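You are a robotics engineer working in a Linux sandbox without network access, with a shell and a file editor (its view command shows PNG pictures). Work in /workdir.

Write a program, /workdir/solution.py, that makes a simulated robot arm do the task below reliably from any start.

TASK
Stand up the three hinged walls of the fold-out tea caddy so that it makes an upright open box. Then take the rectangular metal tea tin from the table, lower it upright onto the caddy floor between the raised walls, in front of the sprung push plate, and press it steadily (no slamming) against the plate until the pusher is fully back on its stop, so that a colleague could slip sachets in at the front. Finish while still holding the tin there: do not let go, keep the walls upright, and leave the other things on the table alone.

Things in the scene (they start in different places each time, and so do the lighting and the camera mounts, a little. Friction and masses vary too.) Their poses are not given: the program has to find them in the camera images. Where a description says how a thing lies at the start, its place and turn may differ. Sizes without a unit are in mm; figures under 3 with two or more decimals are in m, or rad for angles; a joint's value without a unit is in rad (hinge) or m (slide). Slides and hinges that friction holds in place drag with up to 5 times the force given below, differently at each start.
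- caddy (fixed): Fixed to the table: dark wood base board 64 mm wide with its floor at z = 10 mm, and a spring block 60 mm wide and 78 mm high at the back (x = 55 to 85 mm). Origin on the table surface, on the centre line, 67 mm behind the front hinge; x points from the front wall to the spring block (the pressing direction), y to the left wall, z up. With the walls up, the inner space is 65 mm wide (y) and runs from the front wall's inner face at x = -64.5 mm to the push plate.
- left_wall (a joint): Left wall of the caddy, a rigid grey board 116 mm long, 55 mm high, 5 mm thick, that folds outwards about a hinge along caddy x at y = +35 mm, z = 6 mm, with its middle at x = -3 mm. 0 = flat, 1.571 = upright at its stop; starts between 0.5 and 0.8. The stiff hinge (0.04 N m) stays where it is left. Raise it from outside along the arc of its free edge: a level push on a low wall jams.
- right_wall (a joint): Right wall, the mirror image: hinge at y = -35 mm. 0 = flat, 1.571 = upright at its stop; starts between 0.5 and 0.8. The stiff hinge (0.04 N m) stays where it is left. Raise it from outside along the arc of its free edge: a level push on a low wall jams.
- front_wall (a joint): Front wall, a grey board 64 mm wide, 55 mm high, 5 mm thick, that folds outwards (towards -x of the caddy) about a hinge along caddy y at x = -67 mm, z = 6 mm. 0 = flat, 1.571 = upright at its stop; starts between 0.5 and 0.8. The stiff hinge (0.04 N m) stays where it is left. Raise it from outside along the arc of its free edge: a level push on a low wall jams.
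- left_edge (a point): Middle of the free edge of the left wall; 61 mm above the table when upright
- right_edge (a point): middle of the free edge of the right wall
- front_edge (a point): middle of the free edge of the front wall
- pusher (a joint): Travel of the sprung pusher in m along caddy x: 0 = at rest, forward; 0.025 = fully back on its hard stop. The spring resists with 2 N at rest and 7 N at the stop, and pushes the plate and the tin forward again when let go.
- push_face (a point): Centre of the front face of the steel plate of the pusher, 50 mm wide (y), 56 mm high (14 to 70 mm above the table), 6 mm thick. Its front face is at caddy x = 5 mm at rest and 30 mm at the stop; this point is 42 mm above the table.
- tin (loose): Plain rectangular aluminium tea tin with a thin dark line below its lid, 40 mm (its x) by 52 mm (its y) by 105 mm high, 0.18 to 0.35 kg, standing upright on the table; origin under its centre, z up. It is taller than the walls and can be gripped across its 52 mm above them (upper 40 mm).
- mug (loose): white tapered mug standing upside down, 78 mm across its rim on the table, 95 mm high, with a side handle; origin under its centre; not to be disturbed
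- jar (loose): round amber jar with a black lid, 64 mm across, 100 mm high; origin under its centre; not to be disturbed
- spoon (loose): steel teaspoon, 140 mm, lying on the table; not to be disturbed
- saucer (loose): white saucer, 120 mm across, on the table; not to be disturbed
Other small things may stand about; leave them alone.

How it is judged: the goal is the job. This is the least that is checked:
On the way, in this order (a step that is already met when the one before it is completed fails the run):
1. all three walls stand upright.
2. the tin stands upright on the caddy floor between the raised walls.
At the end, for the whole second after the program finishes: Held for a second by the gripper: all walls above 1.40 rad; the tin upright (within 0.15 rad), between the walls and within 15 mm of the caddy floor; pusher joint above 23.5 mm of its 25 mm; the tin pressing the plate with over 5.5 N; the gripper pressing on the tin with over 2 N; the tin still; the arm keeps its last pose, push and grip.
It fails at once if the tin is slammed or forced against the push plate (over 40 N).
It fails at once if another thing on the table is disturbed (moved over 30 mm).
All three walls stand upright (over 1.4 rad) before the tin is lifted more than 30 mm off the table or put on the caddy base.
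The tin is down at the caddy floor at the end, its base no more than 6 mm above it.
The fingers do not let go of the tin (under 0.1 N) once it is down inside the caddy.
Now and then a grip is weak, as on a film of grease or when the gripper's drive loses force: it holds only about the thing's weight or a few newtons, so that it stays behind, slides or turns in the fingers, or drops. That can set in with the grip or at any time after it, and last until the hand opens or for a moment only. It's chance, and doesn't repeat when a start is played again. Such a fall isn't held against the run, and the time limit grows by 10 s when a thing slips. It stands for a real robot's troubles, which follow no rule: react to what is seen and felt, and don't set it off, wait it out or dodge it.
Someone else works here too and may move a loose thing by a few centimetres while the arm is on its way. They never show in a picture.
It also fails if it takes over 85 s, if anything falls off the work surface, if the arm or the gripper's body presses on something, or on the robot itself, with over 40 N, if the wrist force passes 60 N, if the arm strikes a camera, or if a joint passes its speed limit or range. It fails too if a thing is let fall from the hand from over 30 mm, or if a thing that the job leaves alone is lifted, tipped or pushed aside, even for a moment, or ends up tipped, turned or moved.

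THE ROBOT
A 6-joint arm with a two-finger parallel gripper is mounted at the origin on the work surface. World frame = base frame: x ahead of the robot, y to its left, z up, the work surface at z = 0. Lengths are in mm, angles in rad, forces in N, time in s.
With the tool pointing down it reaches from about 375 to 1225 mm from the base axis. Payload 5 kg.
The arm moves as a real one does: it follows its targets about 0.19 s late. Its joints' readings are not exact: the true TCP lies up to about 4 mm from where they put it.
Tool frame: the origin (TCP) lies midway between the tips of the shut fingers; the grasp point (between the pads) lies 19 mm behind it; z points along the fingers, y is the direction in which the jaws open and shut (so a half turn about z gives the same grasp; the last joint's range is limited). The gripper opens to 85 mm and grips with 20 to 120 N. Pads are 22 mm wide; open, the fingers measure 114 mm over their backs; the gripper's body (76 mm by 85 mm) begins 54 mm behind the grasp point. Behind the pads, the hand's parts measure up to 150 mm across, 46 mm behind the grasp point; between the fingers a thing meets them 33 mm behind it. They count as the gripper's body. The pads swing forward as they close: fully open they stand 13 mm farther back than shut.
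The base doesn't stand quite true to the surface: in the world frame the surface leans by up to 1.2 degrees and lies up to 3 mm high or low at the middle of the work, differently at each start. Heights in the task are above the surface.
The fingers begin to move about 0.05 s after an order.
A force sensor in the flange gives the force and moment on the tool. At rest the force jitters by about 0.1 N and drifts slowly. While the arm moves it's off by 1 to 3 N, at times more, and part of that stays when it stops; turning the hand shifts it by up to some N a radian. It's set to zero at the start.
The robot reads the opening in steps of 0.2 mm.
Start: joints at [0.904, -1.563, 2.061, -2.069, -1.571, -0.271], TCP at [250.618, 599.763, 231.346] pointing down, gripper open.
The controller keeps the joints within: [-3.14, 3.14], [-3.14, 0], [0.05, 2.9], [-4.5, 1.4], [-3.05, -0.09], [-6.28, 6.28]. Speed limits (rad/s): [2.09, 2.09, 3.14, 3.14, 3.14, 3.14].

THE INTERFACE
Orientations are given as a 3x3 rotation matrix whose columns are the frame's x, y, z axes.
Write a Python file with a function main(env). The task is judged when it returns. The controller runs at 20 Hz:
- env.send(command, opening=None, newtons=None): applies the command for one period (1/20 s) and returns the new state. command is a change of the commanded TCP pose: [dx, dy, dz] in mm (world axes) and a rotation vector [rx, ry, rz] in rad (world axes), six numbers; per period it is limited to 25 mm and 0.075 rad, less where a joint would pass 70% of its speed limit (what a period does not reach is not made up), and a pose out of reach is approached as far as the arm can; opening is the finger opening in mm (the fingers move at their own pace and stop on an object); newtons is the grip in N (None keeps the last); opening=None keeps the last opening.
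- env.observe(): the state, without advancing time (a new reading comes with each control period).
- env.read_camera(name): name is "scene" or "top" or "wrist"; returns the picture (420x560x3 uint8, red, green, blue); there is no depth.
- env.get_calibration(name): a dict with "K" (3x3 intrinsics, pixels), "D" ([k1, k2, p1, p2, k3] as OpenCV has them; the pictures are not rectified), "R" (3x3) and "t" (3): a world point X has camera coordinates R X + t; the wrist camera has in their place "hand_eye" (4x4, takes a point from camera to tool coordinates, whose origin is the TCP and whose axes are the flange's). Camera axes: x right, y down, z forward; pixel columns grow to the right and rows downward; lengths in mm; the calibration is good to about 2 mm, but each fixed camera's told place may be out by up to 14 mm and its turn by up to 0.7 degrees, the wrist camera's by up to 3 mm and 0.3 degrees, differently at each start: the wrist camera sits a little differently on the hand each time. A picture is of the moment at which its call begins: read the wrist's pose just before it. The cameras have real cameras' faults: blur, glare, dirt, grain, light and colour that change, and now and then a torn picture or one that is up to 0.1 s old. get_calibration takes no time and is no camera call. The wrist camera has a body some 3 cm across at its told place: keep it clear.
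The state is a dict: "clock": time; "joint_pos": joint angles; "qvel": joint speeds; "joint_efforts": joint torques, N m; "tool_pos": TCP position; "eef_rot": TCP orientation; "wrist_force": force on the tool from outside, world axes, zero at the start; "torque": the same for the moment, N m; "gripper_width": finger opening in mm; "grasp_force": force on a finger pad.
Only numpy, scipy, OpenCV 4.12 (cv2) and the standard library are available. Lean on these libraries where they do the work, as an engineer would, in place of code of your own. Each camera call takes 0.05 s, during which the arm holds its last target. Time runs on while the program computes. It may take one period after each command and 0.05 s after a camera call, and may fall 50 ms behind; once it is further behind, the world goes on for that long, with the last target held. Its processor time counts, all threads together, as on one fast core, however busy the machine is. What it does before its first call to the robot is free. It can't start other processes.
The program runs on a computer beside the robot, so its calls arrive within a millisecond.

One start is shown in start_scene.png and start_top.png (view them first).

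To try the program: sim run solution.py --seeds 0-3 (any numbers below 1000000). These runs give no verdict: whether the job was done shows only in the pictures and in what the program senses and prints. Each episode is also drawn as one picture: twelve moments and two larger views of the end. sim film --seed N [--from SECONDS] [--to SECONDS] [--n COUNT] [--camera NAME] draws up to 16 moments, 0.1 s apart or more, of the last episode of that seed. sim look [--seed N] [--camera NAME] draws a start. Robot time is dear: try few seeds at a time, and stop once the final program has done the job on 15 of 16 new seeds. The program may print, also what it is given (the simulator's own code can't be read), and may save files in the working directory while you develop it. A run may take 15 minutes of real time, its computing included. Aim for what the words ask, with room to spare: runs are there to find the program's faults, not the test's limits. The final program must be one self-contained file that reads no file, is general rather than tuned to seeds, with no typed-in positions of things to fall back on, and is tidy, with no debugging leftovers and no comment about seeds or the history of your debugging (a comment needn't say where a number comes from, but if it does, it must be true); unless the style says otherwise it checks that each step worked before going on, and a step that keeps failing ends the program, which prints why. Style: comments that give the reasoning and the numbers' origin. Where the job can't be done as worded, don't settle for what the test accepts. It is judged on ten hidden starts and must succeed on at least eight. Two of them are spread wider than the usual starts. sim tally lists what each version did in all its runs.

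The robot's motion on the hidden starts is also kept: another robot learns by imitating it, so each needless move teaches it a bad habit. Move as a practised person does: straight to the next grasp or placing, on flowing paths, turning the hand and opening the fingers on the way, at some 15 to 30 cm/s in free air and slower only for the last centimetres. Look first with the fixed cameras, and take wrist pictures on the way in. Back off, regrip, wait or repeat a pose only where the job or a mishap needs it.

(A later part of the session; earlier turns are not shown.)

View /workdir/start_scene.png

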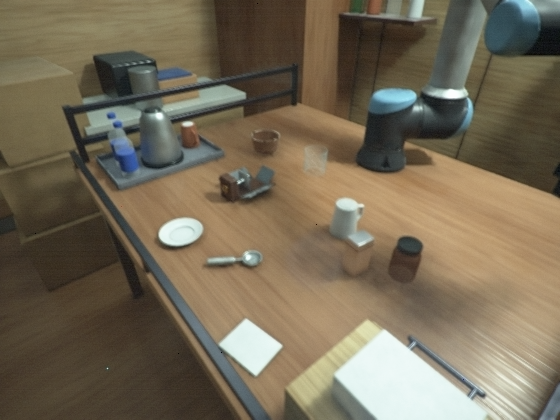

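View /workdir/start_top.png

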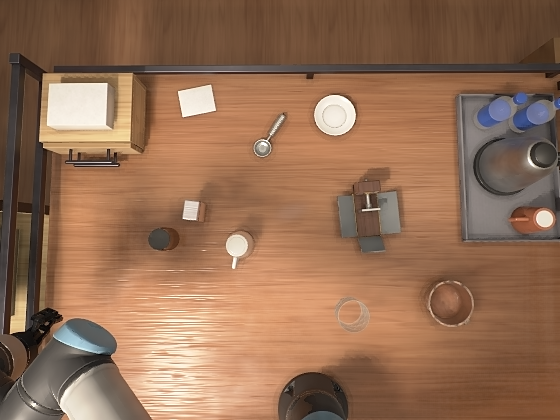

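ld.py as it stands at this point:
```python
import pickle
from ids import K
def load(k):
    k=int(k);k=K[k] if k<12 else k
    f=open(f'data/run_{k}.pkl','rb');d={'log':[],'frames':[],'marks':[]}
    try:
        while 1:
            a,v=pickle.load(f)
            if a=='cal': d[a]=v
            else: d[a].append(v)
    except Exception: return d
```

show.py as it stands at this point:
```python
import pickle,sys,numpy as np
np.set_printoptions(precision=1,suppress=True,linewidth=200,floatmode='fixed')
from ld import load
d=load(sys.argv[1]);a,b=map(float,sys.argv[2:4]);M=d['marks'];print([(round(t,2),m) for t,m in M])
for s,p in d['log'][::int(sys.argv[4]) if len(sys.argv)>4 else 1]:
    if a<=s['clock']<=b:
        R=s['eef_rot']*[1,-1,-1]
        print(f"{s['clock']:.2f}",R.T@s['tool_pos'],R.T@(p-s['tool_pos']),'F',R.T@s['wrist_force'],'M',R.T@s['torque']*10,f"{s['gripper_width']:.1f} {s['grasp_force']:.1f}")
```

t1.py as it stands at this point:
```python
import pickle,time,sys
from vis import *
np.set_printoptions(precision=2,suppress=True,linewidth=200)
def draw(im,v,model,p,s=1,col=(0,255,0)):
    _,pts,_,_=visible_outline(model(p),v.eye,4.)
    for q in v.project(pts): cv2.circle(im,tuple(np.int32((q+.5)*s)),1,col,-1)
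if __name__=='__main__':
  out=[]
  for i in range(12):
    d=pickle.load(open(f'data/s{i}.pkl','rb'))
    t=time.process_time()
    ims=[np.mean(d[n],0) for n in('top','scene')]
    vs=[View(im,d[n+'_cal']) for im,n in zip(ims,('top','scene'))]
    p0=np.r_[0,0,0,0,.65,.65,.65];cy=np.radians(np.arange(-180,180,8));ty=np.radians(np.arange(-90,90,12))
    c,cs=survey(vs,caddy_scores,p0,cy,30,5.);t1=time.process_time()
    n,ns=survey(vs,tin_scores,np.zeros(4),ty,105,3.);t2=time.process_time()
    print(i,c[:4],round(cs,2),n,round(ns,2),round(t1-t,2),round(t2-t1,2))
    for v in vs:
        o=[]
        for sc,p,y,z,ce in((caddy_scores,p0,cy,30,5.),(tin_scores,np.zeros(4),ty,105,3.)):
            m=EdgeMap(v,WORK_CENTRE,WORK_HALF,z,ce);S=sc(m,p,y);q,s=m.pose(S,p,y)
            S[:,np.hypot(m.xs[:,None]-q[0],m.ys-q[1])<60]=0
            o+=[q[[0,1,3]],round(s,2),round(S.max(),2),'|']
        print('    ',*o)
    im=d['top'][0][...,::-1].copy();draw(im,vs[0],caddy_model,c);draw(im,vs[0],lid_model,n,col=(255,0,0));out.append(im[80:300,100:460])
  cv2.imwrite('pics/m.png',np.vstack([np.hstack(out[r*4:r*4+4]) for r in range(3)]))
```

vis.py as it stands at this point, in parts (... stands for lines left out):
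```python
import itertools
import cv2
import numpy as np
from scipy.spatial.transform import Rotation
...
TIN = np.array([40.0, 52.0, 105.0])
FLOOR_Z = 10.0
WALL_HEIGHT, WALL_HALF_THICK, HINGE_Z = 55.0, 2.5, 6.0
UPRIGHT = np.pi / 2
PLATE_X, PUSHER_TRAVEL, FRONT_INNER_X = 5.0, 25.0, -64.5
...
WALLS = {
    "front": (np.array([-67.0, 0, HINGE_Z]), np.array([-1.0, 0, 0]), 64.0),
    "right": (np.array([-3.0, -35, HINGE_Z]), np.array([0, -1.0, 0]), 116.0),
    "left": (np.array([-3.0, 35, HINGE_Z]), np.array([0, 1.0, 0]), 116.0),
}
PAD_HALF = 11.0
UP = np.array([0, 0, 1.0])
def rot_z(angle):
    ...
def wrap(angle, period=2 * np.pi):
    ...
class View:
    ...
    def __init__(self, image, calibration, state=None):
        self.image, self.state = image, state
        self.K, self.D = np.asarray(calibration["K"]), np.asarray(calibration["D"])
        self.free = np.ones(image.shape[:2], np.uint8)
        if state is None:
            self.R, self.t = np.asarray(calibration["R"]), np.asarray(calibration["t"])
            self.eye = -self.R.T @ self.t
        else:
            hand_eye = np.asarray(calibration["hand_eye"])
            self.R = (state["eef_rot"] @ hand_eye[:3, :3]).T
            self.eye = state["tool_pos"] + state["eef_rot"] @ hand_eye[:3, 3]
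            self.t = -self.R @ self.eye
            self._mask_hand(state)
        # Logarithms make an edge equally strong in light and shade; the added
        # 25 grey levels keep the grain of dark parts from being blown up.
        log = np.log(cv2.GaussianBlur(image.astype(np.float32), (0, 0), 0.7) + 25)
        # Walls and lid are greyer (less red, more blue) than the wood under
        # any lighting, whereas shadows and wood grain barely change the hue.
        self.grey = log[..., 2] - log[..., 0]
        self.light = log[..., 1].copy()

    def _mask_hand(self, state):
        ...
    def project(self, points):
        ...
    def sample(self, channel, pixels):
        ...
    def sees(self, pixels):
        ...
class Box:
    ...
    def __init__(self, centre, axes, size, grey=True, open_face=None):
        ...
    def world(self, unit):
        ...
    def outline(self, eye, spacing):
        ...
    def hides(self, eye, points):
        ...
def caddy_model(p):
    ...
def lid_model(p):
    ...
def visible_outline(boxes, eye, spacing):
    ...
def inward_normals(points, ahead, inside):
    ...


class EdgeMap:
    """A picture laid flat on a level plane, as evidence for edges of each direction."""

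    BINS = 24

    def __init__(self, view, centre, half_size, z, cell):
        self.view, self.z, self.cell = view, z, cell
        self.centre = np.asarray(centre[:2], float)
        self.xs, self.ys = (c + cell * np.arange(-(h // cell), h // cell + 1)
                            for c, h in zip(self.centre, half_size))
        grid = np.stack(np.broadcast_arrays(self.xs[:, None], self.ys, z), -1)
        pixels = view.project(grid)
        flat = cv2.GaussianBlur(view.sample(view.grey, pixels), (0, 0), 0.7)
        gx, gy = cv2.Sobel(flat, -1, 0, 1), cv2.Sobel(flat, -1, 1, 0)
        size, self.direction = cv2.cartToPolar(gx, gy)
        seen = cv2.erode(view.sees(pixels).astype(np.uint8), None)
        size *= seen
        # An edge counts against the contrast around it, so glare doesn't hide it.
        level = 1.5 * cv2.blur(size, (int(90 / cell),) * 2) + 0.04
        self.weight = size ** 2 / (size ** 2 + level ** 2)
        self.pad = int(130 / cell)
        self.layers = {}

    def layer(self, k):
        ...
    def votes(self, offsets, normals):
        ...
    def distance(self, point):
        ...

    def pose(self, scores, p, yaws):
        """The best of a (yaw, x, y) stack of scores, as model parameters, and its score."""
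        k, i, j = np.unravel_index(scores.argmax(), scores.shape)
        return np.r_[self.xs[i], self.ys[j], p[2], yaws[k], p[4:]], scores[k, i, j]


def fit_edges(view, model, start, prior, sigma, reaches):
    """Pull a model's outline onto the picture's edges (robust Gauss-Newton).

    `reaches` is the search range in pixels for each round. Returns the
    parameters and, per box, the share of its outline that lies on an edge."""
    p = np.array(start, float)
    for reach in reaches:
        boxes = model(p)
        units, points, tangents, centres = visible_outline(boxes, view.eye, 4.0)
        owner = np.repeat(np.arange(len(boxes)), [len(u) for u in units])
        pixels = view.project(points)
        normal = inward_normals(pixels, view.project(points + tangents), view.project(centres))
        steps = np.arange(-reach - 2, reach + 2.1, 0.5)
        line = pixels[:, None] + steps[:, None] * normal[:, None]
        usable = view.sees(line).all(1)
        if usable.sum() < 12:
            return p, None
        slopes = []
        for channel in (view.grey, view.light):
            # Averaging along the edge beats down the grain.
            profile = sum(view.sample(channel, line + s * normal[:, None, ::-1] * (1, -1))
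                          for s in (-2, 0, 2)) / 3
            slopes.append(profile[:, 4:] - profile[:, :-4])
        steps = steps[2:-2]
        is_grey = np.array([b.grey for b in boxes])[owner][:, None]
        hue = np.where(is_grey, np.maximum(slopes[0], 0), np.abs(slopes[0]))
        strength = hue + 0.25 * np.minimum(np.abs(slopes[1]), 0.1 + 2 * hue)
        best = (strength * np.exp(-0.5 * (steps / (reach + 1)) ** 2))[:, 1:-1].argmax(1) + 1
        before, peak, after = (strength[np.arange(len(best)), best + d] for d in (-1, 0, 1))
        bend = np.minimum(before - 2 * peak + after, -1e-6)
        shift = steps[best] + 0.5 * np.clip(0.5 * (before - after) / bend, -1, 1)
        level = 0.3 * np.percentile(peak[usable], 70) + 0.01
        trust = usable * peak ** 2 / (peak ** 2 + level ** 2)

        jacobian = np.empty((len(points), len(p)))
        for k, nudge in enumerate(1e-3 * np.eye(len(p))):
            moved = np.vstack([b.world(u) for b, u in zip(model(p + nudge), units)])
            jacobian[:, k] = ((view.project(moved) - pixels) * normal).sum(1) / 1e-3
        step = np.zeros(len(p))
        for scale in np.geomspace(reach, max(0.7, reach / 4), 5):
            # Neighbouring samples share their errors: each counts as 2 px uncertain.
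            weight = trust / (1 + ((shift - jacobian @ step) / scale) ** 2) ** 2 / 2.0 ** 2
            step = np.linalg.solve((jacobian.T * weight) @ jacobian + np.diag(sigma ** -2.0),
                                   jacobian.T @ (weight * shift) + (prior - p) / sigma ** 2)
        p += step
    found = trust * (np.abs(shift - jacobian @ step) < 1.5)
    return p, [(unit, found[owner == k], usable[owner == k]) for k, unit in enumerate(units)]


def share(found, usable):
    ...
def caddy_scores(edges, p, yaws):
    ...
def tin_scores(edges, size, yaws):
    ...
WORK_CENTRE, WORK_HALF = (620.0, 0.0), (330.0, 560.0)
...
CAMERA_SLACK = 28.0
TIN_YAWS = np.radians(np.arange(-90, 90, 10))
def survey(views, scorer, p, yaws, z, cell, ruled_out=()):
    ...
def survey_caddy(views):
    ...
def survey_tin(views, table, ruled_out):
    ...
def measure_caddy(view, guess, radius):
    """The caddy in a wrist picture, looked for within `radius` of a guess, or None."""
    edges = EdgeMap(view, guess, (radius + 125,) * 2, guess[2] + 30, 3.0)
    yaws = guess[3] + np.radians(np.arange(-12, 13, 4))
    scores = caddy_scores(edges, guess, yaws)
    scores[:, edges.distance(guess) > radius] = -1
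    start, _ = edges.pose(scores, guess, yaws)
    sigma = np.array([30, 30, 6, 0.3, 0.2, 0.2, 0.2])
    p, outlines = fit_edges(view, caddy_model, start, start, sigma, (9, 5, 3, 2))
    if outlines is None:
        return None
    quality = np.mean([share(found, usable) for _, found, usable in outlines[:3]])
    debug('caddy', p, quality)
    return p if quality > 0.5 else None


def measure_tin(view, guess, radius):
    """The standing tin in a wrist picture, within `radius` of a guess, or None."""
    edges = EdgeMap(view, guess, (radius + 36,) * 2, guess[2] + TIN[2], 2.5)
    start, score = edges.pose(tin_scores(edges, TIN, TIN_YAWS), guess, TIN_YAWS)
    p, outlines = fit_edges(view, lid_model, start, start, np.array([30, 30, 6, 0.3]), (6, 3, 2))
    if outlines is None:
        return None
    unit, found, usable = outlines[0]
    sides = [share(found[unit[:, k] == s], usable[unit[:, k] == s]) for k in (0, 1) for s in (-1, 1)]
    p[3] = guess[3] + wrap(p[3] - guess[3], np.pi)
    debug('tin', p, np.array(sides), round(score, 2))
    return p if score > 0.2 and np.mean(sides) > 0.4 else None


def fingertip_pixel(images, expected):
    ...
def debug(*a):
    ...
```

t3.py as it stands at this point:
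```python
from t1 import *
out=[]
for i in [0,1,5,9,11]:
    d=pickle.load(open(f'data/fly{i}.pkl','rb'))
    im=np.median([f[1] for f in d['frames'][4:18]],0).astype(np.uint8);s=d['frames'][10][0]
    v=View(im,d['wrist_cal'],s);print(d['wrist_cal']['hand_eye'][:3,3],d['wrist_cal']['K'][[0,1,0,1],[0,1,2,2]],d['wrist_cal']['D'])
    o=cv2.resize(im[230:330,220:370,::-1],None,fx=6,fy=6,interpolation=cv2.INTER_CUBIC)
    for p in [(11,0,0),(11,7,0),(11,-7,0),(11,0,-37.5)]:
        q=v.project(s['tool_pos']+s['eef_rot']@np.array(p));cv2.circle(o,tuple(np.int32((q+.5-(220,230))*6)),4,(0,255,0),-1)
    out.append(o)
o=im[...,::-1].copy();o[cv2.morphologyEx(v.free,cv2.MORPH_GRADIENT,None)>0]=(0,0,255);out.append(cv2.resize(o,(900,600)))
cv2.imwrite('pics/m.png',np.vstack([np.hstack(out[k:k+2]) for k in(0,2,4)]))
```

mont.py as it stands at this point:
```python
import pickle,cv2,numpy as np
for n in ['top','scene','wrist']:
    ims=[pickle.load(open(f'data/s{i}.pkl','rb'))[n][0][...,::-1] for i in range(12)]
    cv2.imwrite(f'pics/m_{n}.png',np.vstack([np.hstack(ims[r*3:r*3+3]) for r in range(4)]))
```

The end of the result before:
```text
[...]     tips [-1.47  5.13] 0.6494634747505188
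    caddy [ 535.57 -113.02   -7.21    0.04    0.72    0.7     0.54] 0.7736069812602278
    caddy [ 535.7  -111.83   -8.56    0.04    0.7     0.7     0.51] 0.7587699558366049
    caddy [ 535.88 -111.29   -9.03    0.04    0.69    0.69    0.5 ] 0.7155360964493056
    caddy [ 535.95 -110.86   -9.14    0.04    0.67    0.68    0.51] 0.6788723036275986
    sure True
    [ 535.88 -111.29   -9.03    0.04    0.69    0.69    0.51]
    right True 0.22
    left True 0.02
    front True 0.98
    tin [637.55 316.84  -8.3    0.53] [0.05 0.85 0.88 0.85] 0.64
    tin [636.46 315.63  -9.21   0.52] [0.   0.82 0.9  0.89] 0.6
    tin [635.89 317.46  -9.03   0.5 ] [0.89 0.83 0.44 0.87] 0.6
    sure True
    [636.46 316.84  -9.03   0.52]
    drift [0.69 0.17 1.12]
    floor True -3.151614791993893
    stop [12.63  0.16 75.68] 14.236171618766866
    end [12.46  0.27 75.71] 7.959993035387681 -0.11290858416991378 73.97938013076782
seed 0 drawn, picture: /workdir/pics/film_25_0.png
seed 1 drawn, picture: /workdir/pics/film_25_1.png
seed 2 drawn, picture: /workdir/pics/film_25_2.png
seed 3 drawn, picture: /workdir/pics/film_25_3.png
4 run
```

```bash
cd /workdir; python3 - <<'E'
from ld import *
import cv2,numpy as np
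sel=[]
for k in (0,2,3):
    d=load(k);M=dict((m,t) for t,m in d['marks']);f=[x for x in d['frames'] if x[0]=='wrist' and M['totin']<x[1]['clock']<M.get('close',99)]
    sel+=(f[:2]+f[3:5]) if k!=3 else [f[0],f[-1]]+[x for x in d['frames'] if x[1]['clock']>M['push']][2::3][:2]
cv2.imwrite('pics/m2.png',np.vstack([np.hstack([x[2][...,::-1] for x in sel[r*4:r*4+4]]) for r in range(3)]))
E
python3 show.py 1 16.4 18; python3 show.py 3 21 30 2
```

View /workdir/pics/m2.png

```text
[(5.02, 'right'), (5.97, 'creep'), (8.12, 'left'), (9.17, 'creep'), (11.67, 'front'), (12.57, 'creep'), (13.27, 'totin'), (16.87, 'close'), (17.22, 'lift')]
16.42 [-75.8 584.6  97.6] [ -0.3  -0.4 -15.0] F [-9.0 -5.1  0.9] M [-0.4  0.5 -1.0] 66.8 0.0
16.47 [-75.5 584.6  93.7] [ -0.2  -0.3 -16.1] F [-9.2 -5.1 -0.2] M [-0.4  0.5 -1.4] 66.1 0.0
16.52 [-75.3 584.6  89.5] [ -0.2  -0.3 -16.8] F [-9.7 -5.6  0.8] M [-0.3  0.5 -1.2] 66.1 0.0
16.57 [-75.1 584.6  84.9] [ -0.1  -0.2 -17.4] F [-9.3 -5.6  0.0] M [-0.2  0.3 -1.3] 66.1 0.0
16.62 [-75.1 584.5  80.2] [ -0.1  -0.2 -17.6] F [-9.2 -4.3  0.8] M [-0.3  0.4 -1.3] 66.1 0.0
16.67 [-75.0 584.5  75.4] [ -0.1  -0.2 -17.4] F [-8.8 -5.8  0.9] M [-0.3  0.4 -1.3] 66.1 0.0
16.72 [-75.0 584.5  70.6] [ -0.0  -0.1 -15.1] F [-9.5 -5.1  0.5] M [-0.3  0.4 -1.2] 66.1 0.0
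16.77 [-75.0 584.5  66.1] [ -0.0  -0.1 -11.6] F [-8.7 -4.9 -0.1] M [-0.2  0.4 -1.2] 66.1 0.0
16.82 [-75.0 584.4  62.4] [-0.0 -0.0 -7.8] F [-9.6 -5.2 -0.5] M [-0.2  0.3 -1.3] 66.1 0.0
16.87 [-75.0 584.2  59.6] [ 0.0  0.1 -4.9] F [-9.2 -4.2 -0.7] M [-0.3  0.5 -1.2] 66.1 0.0
16.92 [-75.0 584.2  57.7] [-0.0  0.1 -2.9] F [-8.7 -4.8  0.1] M [-0.1  0.3 -1.1] 66.1 0.0
16.97 [-75.0 584.3  56.5] [-0.0  0.1 -1.8] F [-8.9 -5.4  0.5] M [-0.3  0.4 -1.4] 60.2 0.0
17.02 [-75.0 584.2  55.7] [-0.0  0.1 -1.0] F [-9.0 -5.3  0.6] M [-0.8  0.5 -1.3] 52.9 0.2
17.07 [-74.8 585.1  55.0] [-0.1 -0.6 -1.2] F [-9.2 -7.0 13.9] M [-11.1   0.9  -1.2] 51.4 74.2
17.12 [-74.8 585.2  54.7] [-0.1 -0.8 -1.2] F [-9.6 -9.8 23.2] M [-22.6   2.1  -1.4] 51.4 75.0
17.17 [-74.8 585.4  54.6] [-0.2 -0.9 -1.1] F [ -9.8 -10.0  24.1] M [-22.9   2.3  -1.2] 51.4 75.1
17.27 [-74.7 585.5  54.4] [-0.2 -1.0  0.1] F [-9.9 -9.9 24.8] M [-23.5   2.3  -1.4] 51.4 75.3
17.32 [-74.8 585.5  54.5] [-0.2 -1.0  2.8] F [-9.7 -6.2 15.3] M [-9.4  1.5 -1.4] 51.4 74.4
17.37 [-74.8 585.0  55.2] [-0.1 -0.6  7.6] F [-8.9 -4.4 -3.3] M [-0.0  0.5 -1.3] 51.4 72.9
17.42 [-74.9 584.3  57.0] [-0.0  0.1 17.9] F [-9.3 -5.1 -4.2] M [-0.6  0.5 -1.2] 51.4 72.9
17.47 [-74.5 584.0  60.3] [ 0.0  0.3 -2.9] F [-8.7 -5.0 -3.2] M [-1.7  0.4 -1.1] 51.4 73.0
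[(5.35, 'right'), (6.3, 'creep'), (8.5, 'left'), (9.55, 'creep'), (12.05, 'front'), (13.0, 'creep'), (13.6, 'totin'), (17.2, 'close'), (17.55, 'lift'), (20.85, 'down'), (22.1, 'push'), (25.1, 'stop'), (25.65, 'end')]
21.00 [ 505.2 -131.0   77.5] [ 0.2 -0.1 -3.4] F [ 0.5 -1.7 -3.2] M [-0.2 -0.3 -0.2] 51.4 74.2
21.10 [ 505.2 -131.1   75.2] [ 0.2 -0.1 -2.1] F [-0.1 -2.2 -2.7] M [-0.3 -0.1 -0.4] 51.4 74.2
21.20 [ 505.3 -131.1   73.8] [ 0.2 -0.1 -1.7] F [ 0.7 -2.0 -2.6] M [-0.3 -0.1 -0.2] 51.4 74.2
21.30 [ 505.3 -131.1   72.7] [ 0.1 -0.1 -1.6] F [ 0.1 -2.5 -2.2] M [-0.2 -0.3 -0.3] 51.4 74.2
21.40 [ 505.3 -131.1   71.7] [ 0.2 -0.1 -1.5] F [ 0.4 -2.7 -2.2] M [-0.3 -0.2 -0.3] 51.4 74.2
21.50 [ 505.3 -131.1   70.8] [ 0.1 -0.1 -1.5] F [ 0.6 -2.3 -2.6] M [-0.3 -0.1 -0.2] 51.4 74.2
21.60 [ 505.3 -131.1   69.9] [ 0.2 -0.1 -1.5] F [ 0.0 -2.3 -2.5] M [-0.4 -0.0 -0.1] 51.4 74.2
21.70 [ 505.3 -131.1   69.0] [ 0.1 -0.1 -1.5] F [ 0.6 -2.2 -2.3] M [-0.2 -0.1 -0.2] 51.4 74.2
21.80 [ 505.3 -131.1   68.1] [ 0.1 -0.1 -1.5] F [ 0.6 -2.4 -2.4] M [-0.3 -0.1 -0.0] 51.4 74.2
21.90 [ 505.3 -131.1   67.2] [ 0.1 -0.1 -1.5] F [ 0.8 -1.9 -2.7] M [-0.3 -0.3 -0.2] 51.4 74.2
22.00 [ 505.3 -131.1   66.3] [ 0.1 -0.1 -1.5] F [ 0.7 -1.9 -3.0] M [-0.3 -0.2 -0.2] 51.4 74.2
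22.10 [ 505.9 -131.5   65.3] [-0.3  0.2  0.3] F [-4.6  1.0 21.2] M [15.5 16.2  0.9] 51.4 76.7
22.20 [ 506.1 -131.5   65.3] [1.9 0.2 0.3] F [-3.3 -1.1  9.7] M [ 6.0 11.1  0.4] 51.4 75.4
22.30 [ 506.9 -131.3   65.9] [3.6 0.1 0.3] F [-0.9 -2.0  0.6] M [ 0.2  3.4 -0.1] 51.4 74.4
22.40 [ 508.7 -131.2   66.2] [ 4.3 -0.0  0.3] F [-0.9 -1.7 -2.7] M [-0.1  0.4 -0.2] 51.4 74.1
22.55 [ 511.7 -131.1   66.3] [ 3.8 -0.1  0.1] F [-0.0 -2.5 -2.9] M [-0.3  0.0 -0.3] 51.4 74.1
22.65 [ 513.6 -131.1   66.3] [ 4.3 -0.1  0.1] F [-0.1 -2.7 -2.5] M [-0.2  0.3 -0.2] 51.4 74.0
22.75 [ 515.9 -131.1   66.3] [ 4.5 -0.1  0.1] F [ 0.4 -2.0 -1.7] M [ 0.0  1.2 -0.2] 51.4 74.0
22.90 [ 519.0 -131.1   66.4] [ 3.9 -0.0  0.1] F [-4.1 -1.4  2.9] M [ 2.2 12.0  0.9] 51.4 74.6
23.00 [ 521.1 -131.2   66.4] [ 4.4 -0.0  0.1] F [-4.0 -2.1  3.6] M [ 2.6 14.1  1.1] 51.4 74.7
23.10 [ 523.3 -131.2   66.5] [ 4.6 -0.0  0.2] F [-5.4 -1.3  4.3] M [ 3.0 15.9  1.1] 51.4 74.8
23.25 [ 526.5 -131.2   66.6] [ 3.9 -0.0  0.1] F [-5.6 -0.9  5.1] M [ 3.3 18.1  1.3] 51.4 74.9
23.35 [ 528.5 -131.2   66.6] [ 4.5 -0.1  0.2] F [-5.9 -2.1  5.3] M [ 3.4 19.4  1.3] 51.4 74.9
23.45 [ 530.7 -131.2   66.7] [ 4.7 -0.1  0.2] F [-6.8 -1.2  4.8] M [ 3.7 20.6  1.3] 51.4 74.9
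23.60 [ 533.8 -131.2   66.8] [ 2.3 -0.1  0.2] F [-7.2 -1.5  4.9] M [ 3.9 22.1  1.4] 51.4 74.9
23.70 [ 534.9 -131.1   66.9] [ 1.9 -0.1  0.3] F [-7.7 -1.2  4.8] M [ 3.3 22.5  1.5] 51.4 75.0
23.80 [ 535.7 -131.1   67.0] [ 1.8 -0.1  0.3] F [-7.7 -1.3  4.0] M [ 2.2 22.6  1.4] 51.4 75.0
23.95 [ 536.7 -131.1   67.1] [ 1.5 -0.1  0.3] F [-8.1 -1.6  3.6] M [ 1.1 22.4  1.2] 51.4 75.0
24.05 [ 537.2 -131.1   67.1] [ 1.7 -0.1  0.4] F [-7.3 -2.1  2.9] M [ 0.5 22.4  1.4] 51.4 74.9
24.15 [ 537.8 -131.0   67.2] [ 1.8 -0.1  0.4] F [-8.0 -2.1  1.7] M [ 0.1 22.5  1.2] 51.4 74.9
24.30 [ 538.6 -131.0   67.3] [ 1.6 -0.2  0.4] F [-8.3 -1.9  1.6] M [-0.3 22.5  1.5] 51.4 74.8
24.40 [ 539.2 -131.0   67.3] [ 1.8 -0.2  0.5] F [-8.3 -2.0  1.3] M [-0.6 22.8  1.3] 51.4 74.8
24.50 [ 539.8 -131.0   67.4] [ 1.8 -0.2  0.4] F [-8.0 -2.3  1.2] M [-0.7 23.0  1.2] 51.4 74.7
24.65 [ 540.7 -131.0   67.4] [ 1.7 -0.2  0.5] F [-7.7 -2.4  1.0] M [-0.7 23.4  1.2] 51.4 74.7
24.75 [ 541.2 -131.0   67.4] [ 1.8 -0.2  0.4] F [-8.3 -2.5  1.0] M [-0.7 23.7  1.3] 51.4 74.7
24.85 [ 541.9 -131.0   67.5] [ 1.9 -0.2  0.5] F [-8.4 -2.4  0.6] M [-0.7 24.0  1.2] 51.4 74.7
25.00 [ 542.7 -131.0   67.5] [ 1.7 -0.2  0.5] F [-8.6 -2.0  0.9] M [-0.6 24.6  1.4] 51.4 74.7
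25.10 [ 543.1 -131.0   67.7] [ 0.2 -0.2  0.5] F [-18.0  -1.3  11.0] M [ 2.6 52.0  1.9] 51.4 75.5
25.20 [ 542.9 -131.0   67.8] [ 0.2 -0.1  0.6] F [-13.4  -2.5   4.5] M [-1.7 37.8  1.4] 51.4 75.2
25.35 [ 542.6 -131.0   67.6] [ 0.7 -0.2  0.6] F [-6.9 -3.0 -3.2] M [-4.2 19.9  0.9] 51.4 74.1
25.45 [ 542.5 -130.9   67.7] [ 1.0 -0.2  0.6] F [-6.9 -3.0 -3.3] M [-4.6 20.0  1.0] 51.4 74.1
25.55 [ 542.6 -130.9   67.7] [ 1.1 -0.3  0.5] F [-7.4 -2.5 -2.4] M [-3.1 21.2  1.0] 51.4 74.0
```

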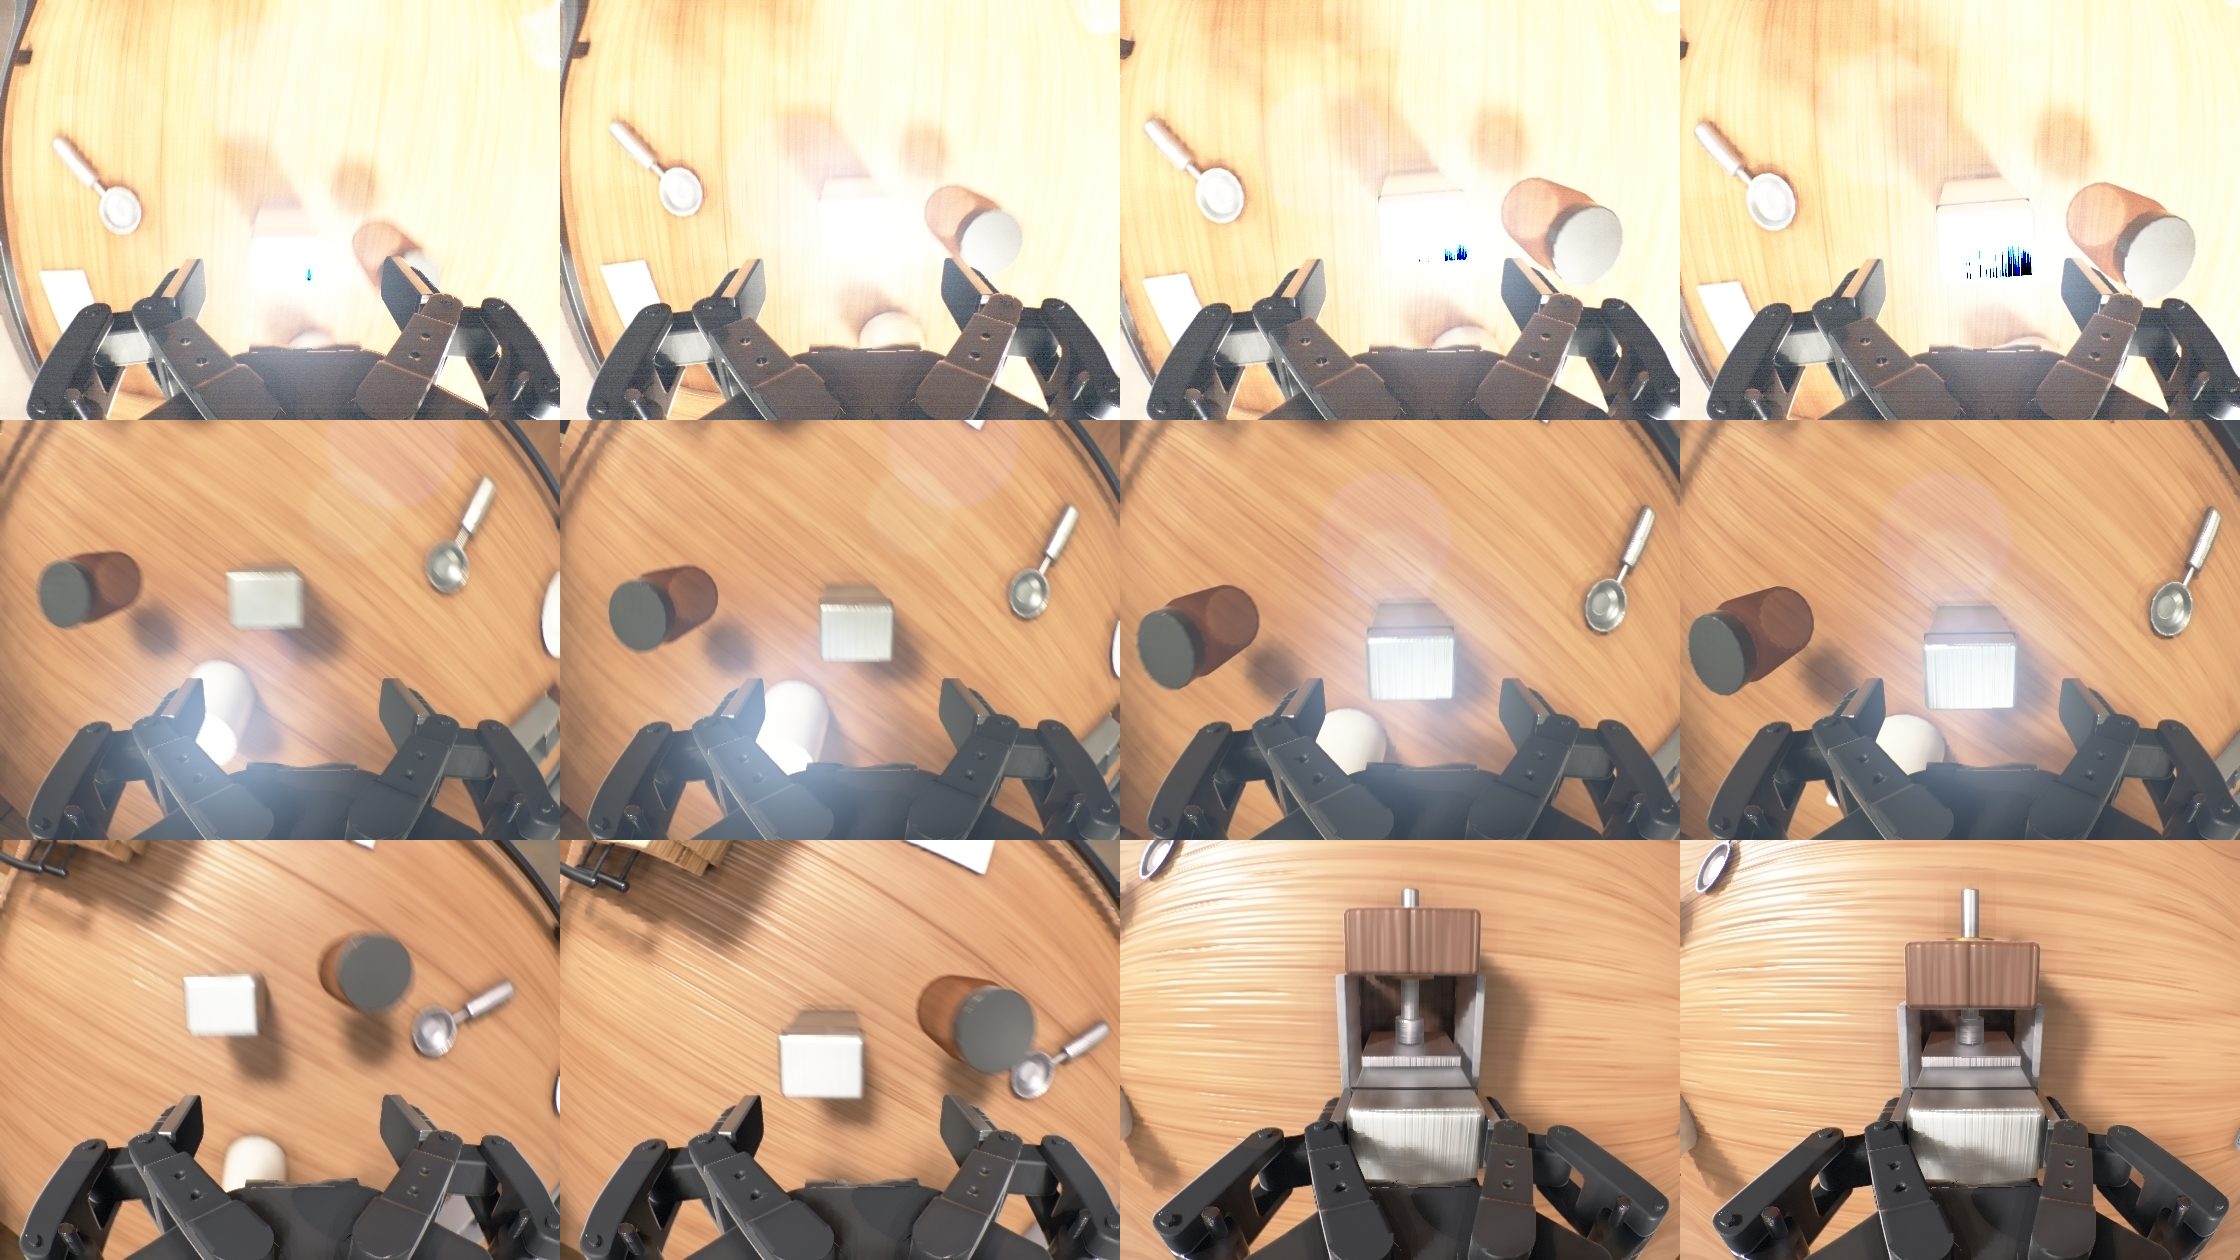

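```bash
cd /workdir; python3 - <<'E'
s=open('vis.py').read()
def rep(a,b):
    global s
    assert a in s,a
    s=s.replace(a,b)
rep('''        # Logarithms make''','''        # The fiercest highlights overflow to black or pure blue: paint them white again.
        white = (image[..., 0] > 245).astype(np.uint8)
        burnt = (image[..., 0] < 12) & (cv2.blur(255 * white, (31, 31)) > 60) & (self.free > 0)
        image = image.astype(np.float32)
        image[(cv2.dilate(burnt.astype(np.uint8), None, iterations=2) > 0)] = 255
        # Logarithms make''')
rep("cv2.GaussianBlur(image.astype(np.float32), (0, 0), 0.7)","cv2.GaussianBlur(image, (0, 0), 0.7)")
rep("        self.light = log[..., 1].copy()","""        # Brightness is taken in blue, which saturates last on wood; closing removes
        # thin dark lines such as the one below the lid.
        self.light = cv2.morphologyEx(log[..., 2].copy(), cv2.MORPH_CLOSE, np.ones((3, 3)))""")
rep("def __init__(self, view, centre, half_size, z, cell):","def __init__(self, view, centre, half_size, z, cell, bright=False):")
rep("view.sample(view.grey, pixels), (0, 0), 0.7)","view.sample(view.light if bright else view.grey, pixels), (0, 0), 0.7)")
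rep("level = 1.5 * cv2.blur(size, (int(90 / cell),) * 2) + 0.04","level = 2 * cv2.blur(np.sqrt(size), (int(90 / cell),) * 2) ** 2 + 0.02")
rep("def fit_edges(view, model, start, prior, sigma, reaches):","def fit_edges(view, model, start, sigma, reaches, bright=False):")
rep("(prior - p)","(start - p)")
rep("        best = (strength *","        if bright:\n            strength += 0.5 * np.maximum(slopes[1], 0)\n        best = (strength *")
rep("start, start, sigma,","start, sigma,")
rep('''    edges = EdgeMap(view, guess, (radius + 36,) * 2, guess[2] + TIN[2], 2.5)
    start, score = edges.pose(tin_scores(edges, TIN, TIN_YAWS), guess, TIN_YAWS)
    p, outlines = fit_edges(view, lid_model, start, start, np.array([30, 30, 6, 0.3]), (6, 3, 2))
''','''    # Veiling glare can turn the wood as grey as the lid; the lid is then the brighter.
    maps = [EdgeMap(view, guess, (radius + 36,) * 2, guess[2] + TIN[2], 2.5, bright)
            for bright in (False, True)]
    start, score = max((m.pose(tin_scores(m, TIN, TIN_YAWS), guess, TIN_YAWS) for m in maps),
                       key=lambda option: option[1])
    p, outlines = fit_edges(view, lid_model, start, np.array([30, 30, 6, 0.3]), (6, 3, 2), True)
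''')
open('vis.py','w').write(s)
E
cat > t5.py <<'E'
from t1 import *
from ld import *
import vis
T={0:[587,186,-6,-1.5],1:[431,408,-6,-1],2:[605,270,-10,.7],3:[647,288,-9,.5]}
out=[]
for k in T:
    d=load(k);M=dict((m,t) for t,m in d['marks']);print(k)
    for n,s,im in [x for x in d['frames'] if x[0]=='wrist' and M['totin']<x[1]['clock']<M.get('close',99)][:6]:
        t=time.process_time();v=View(im,d['cal']['wrist'],s);p=measure_tin(v,np.array(T[k],float),70)
        o=cv2.resize(im[...,::-1],None,fx=2,fy=2)
        if p is not None: draw(o,v,lid_model,p,2)
        out.append(o[260:620,400:760])
    print(time.process_time()-t)
    print('  elsewhere');measure_tin(v,np.array(T[k],float)+[90,90,0,0],50);measure_tin(v,np.array(T[k],float)+[-90,-90,0,0],50)
    while len(out)%6: out.append(out[0]*0)
    for n,s,im in [x for x in d['frames'] if x[0]=='wrist' and x[1]['clock']<M['right']][-3:]:
        c={0:[617,-210,-5,-.3],1:[634,31,-6,.26],2:[681,-176,-10,-.26],3:[536,-111,-9,.04]}[k]
        measure_caddy(View(im,d['cal']['wrist'],s),np.r_[c,.65,.65,.65],40)
cv2.imwrite('pics/m.png',np.vstack([np.hstack(out[r*6:r*6+6]) for r in range(4)]))
for i in range(12):
    d=pickle.load(open(f'data/s{i}.pkl','rb'))
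    vs=[View(np.mean(d[n][:2],0),d[n+'_cal']) for n in('top','scene')]
    c,s1=survey_caddy(vs);t,s2=survey_tin(vs,0,[(c,120)]);u,s3=survey_tin(vs,0,[(c,120),(t,50)]);print(i,c[:4],round(s1,2),t,round(s2,2),u,round(s3,2))
E
python3 t5.py
```

View /workdir/pics/m.png

```text
0
tin [586.67 187.46  -6.1   -1.47] [0.05 0.73 0.12 0.64] 0.11
tin [495.93 139.99  -6.14  -1.92] [0.02 0.76 0.37 0.01] 0.06
tin [585.51 188.99  -2.8   -1.5 ] [0.35 0.68 0.11 0.73] 0.1
tin [585.71 186.7   -5.91  -1.5 ] [0.07 0.74 0.16 0.74] 0.11
tin [586.93 188.99  -1.28  -1.51] [0.43 0.78 0.28 0.06] 0.15
tin [590.27 195.68  -2.94  -3.07] [0.15 0.7  0.76 0.3 ] 0.14
0.02805614700000003
  elsewhere
tin [606.24 208.48  -6.22  -2.86] [0.   0.24 0.07 0.34] 0.08
tin [556.42  92.56  -8.44  -0.01] [0.85 0.29 0.01 0.39] 0.11
caddy [ 616.8  -214.17   -4.26   -0.3     0.64    0.81    0.66] 0.5429425156857979
caddy [ 616.93 -214.06   -3.93   -0.3     0.64    0.8     0.63] 0.5034576994285249
caddy [ 617.1  -213.63   -3.83   -0.3     0.61    0.79    0.62] 0.4808323908001106
1
tin [438.6  399.78  -8.96  -0.99] [0.87 0.   0.81 0.93] 0.58
tin [439.68 399.4  -11.51  -0.98] [0.86 0.87 0.62 0.91] 0.61
tin [439.03 396.8   -9.01  -0.98] [0.77 0.89 0.   0.93] 0.62
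tin [438.61 397.72 -10.45  -0.97] [0.37 0.87 0.32 0.93] 0.3
0.02754206800000003
  elsewhere
tin [521.28 435.46  -4.4   -0.01] [0.79 0.82 0.   0.02] 0.1
tin [284.55 323.53  -5.2    0.02] [0.63 0.48 0.18 0.  ] 0.13
caddy [632.11  26.95  -5.53   0.26   0.72   0.66   0.57] 0.8137264433279752
caddy [632.35  27.25  -5.84   0.25   0.7    0.67   0.53] 0.6902960086680041
caddy [632.16  27.62  -5.13   0.25   0.68   0.66   0.56] 0.6842689847515214
2
tin [608.75 253.17  -2.82   0.64] [0.73 0.86 0.35 0.68] 0.51
tin [607.42 251.01 -10.16   0.65] [0.44 0.86 0.82 0.78] 0.53
tin [605.81 250.01 -12.27   0.67] [0.92 0.78 0.86 0.88] 0.67
tin [604.11 249.46 -14.36   0.68] [0.86 0.35 0.85 0.84] 0.49
tin [605.3  252.04  -9.76   0.68] [0.89 0.67 0.84 0.71] 0.46
tin [605.14 251.97 -10.1    0.67] [0.86 0.82 0.84 0.71] 0.51
0.030423145000000096
  elsewhere
tin [652.52 364.02 -12.08   1.68] [0.02 0.11 0.43 0.52] 0.08
tin [600.54 231.98  -7.21  -0.02] [0.4  0.24 0.48 0.02] 0.06
caddy [ 679.6  -180.26   -9.     -0.26    0.55    0.76    0.64] 0.7716242896629609
caddy [ 679.51 -180.05   -9.22   -0.26    0.55    0.77    0.65] 0.7049695989636904
caddy [ 679.41 -179.78   -8.64   -0.26    0.55    0.76    0.64] 0.6418938488956464
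3
tin [634.76 316.36  -8.52   0.52] [0.05 0.85 0.91 0.84] 0.66
tin [633.58 315.18 -10.24   0.52] [0.   0.86 0.92 0.89] 0.71
tin [633.18 316.78  -9.19   0.49] [0.9  0.86 0.45 0.87] 0.66
0.023524392999999755
  elsewhere
tin [714.42 371.1  -15.64   1.56] [0.32 0.02 0.89 0.88] 0.12
tin [611.69 254.88  -5.42   1.57] [0.32 0.11 0.8  0.95] 0.15
caddy [ 534.35 -112.67   -6.58    0.05    0.72    0.63    0.67] 0.668814385954463
caddy [ 535.22 -113.77   -8.4     0.04    0.69    0.68    0.54] 0.709359790445363
caddy [ 535.24 -113.24   -8.42    0.04    0.68    0.68    0.58] 0.66850047981384
0 [ 625.   -210.      0.     -0.35] 0.92 [593.   192.     0.    -1.57] 0.66 [848.  336.    0.   -1.4] 0.21
1 [625.    50.     0.     0.21] 0.98 [431.   408.     0.    -1.05] 0.79 [716.   522.     0.    -1.57] 0.22
2 [ 690.   -165.      0.     -0.21] 0.88 [605.  270.    0.    0.7] 0.52 [743.   513.     0.    -1.57] 0.22
3 [ 535.   -115.      0.      0.07] 0.95 [647.   288.     0.     0.52] 0.81 [746.   501.     0.    -1.57] 0.23
4 [615.   -80.     0.    -0.21] 0.94 [638. 210.   0.   0.] 0.67 [680.   528.     0.    -1.57] 0.25
5 [605.   -10.     0.    -0.07] 0.87 [422.   111.     0.     1.22] 0.68 [ 761.   -450.      0.     -1.05] 0.19
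6 [ 595.   -150.      0.     -0.07] 0.94 [491.   336.     0.    -1.22] 0.79 [ 776.   -462.      0.     -1.05] 0.23
7 [ 655.   -150.      0.     -0.21] 0.86 [557.   135.     0.     0.87] 0.63 [743.   507.     0.    -1.57] 0.23
8 [585.   -15.     0.     0.21] 0.79 [491.   261.     0.    -1.22] 0.57 [782.   543.     0.    -1.57] 0.23
9 [665.   -85.     0.     0.21] 0.84 [551.   444.     0.     1.22] 0.6 [ 785.   -453.      0.     -1.05] 0.22
10 [ 565.   -195.      0.     -0.21] 0.95 [434.   123.     0.     1.05] 0.63 [749.   507.     0.    -1.57] 0.24
11 [ 555.   -205.      0.     -0.21] 0.6 [401.   117.     0.    -1.05] 0.62 [728.   504.     0.    -1.57] 0.21
```

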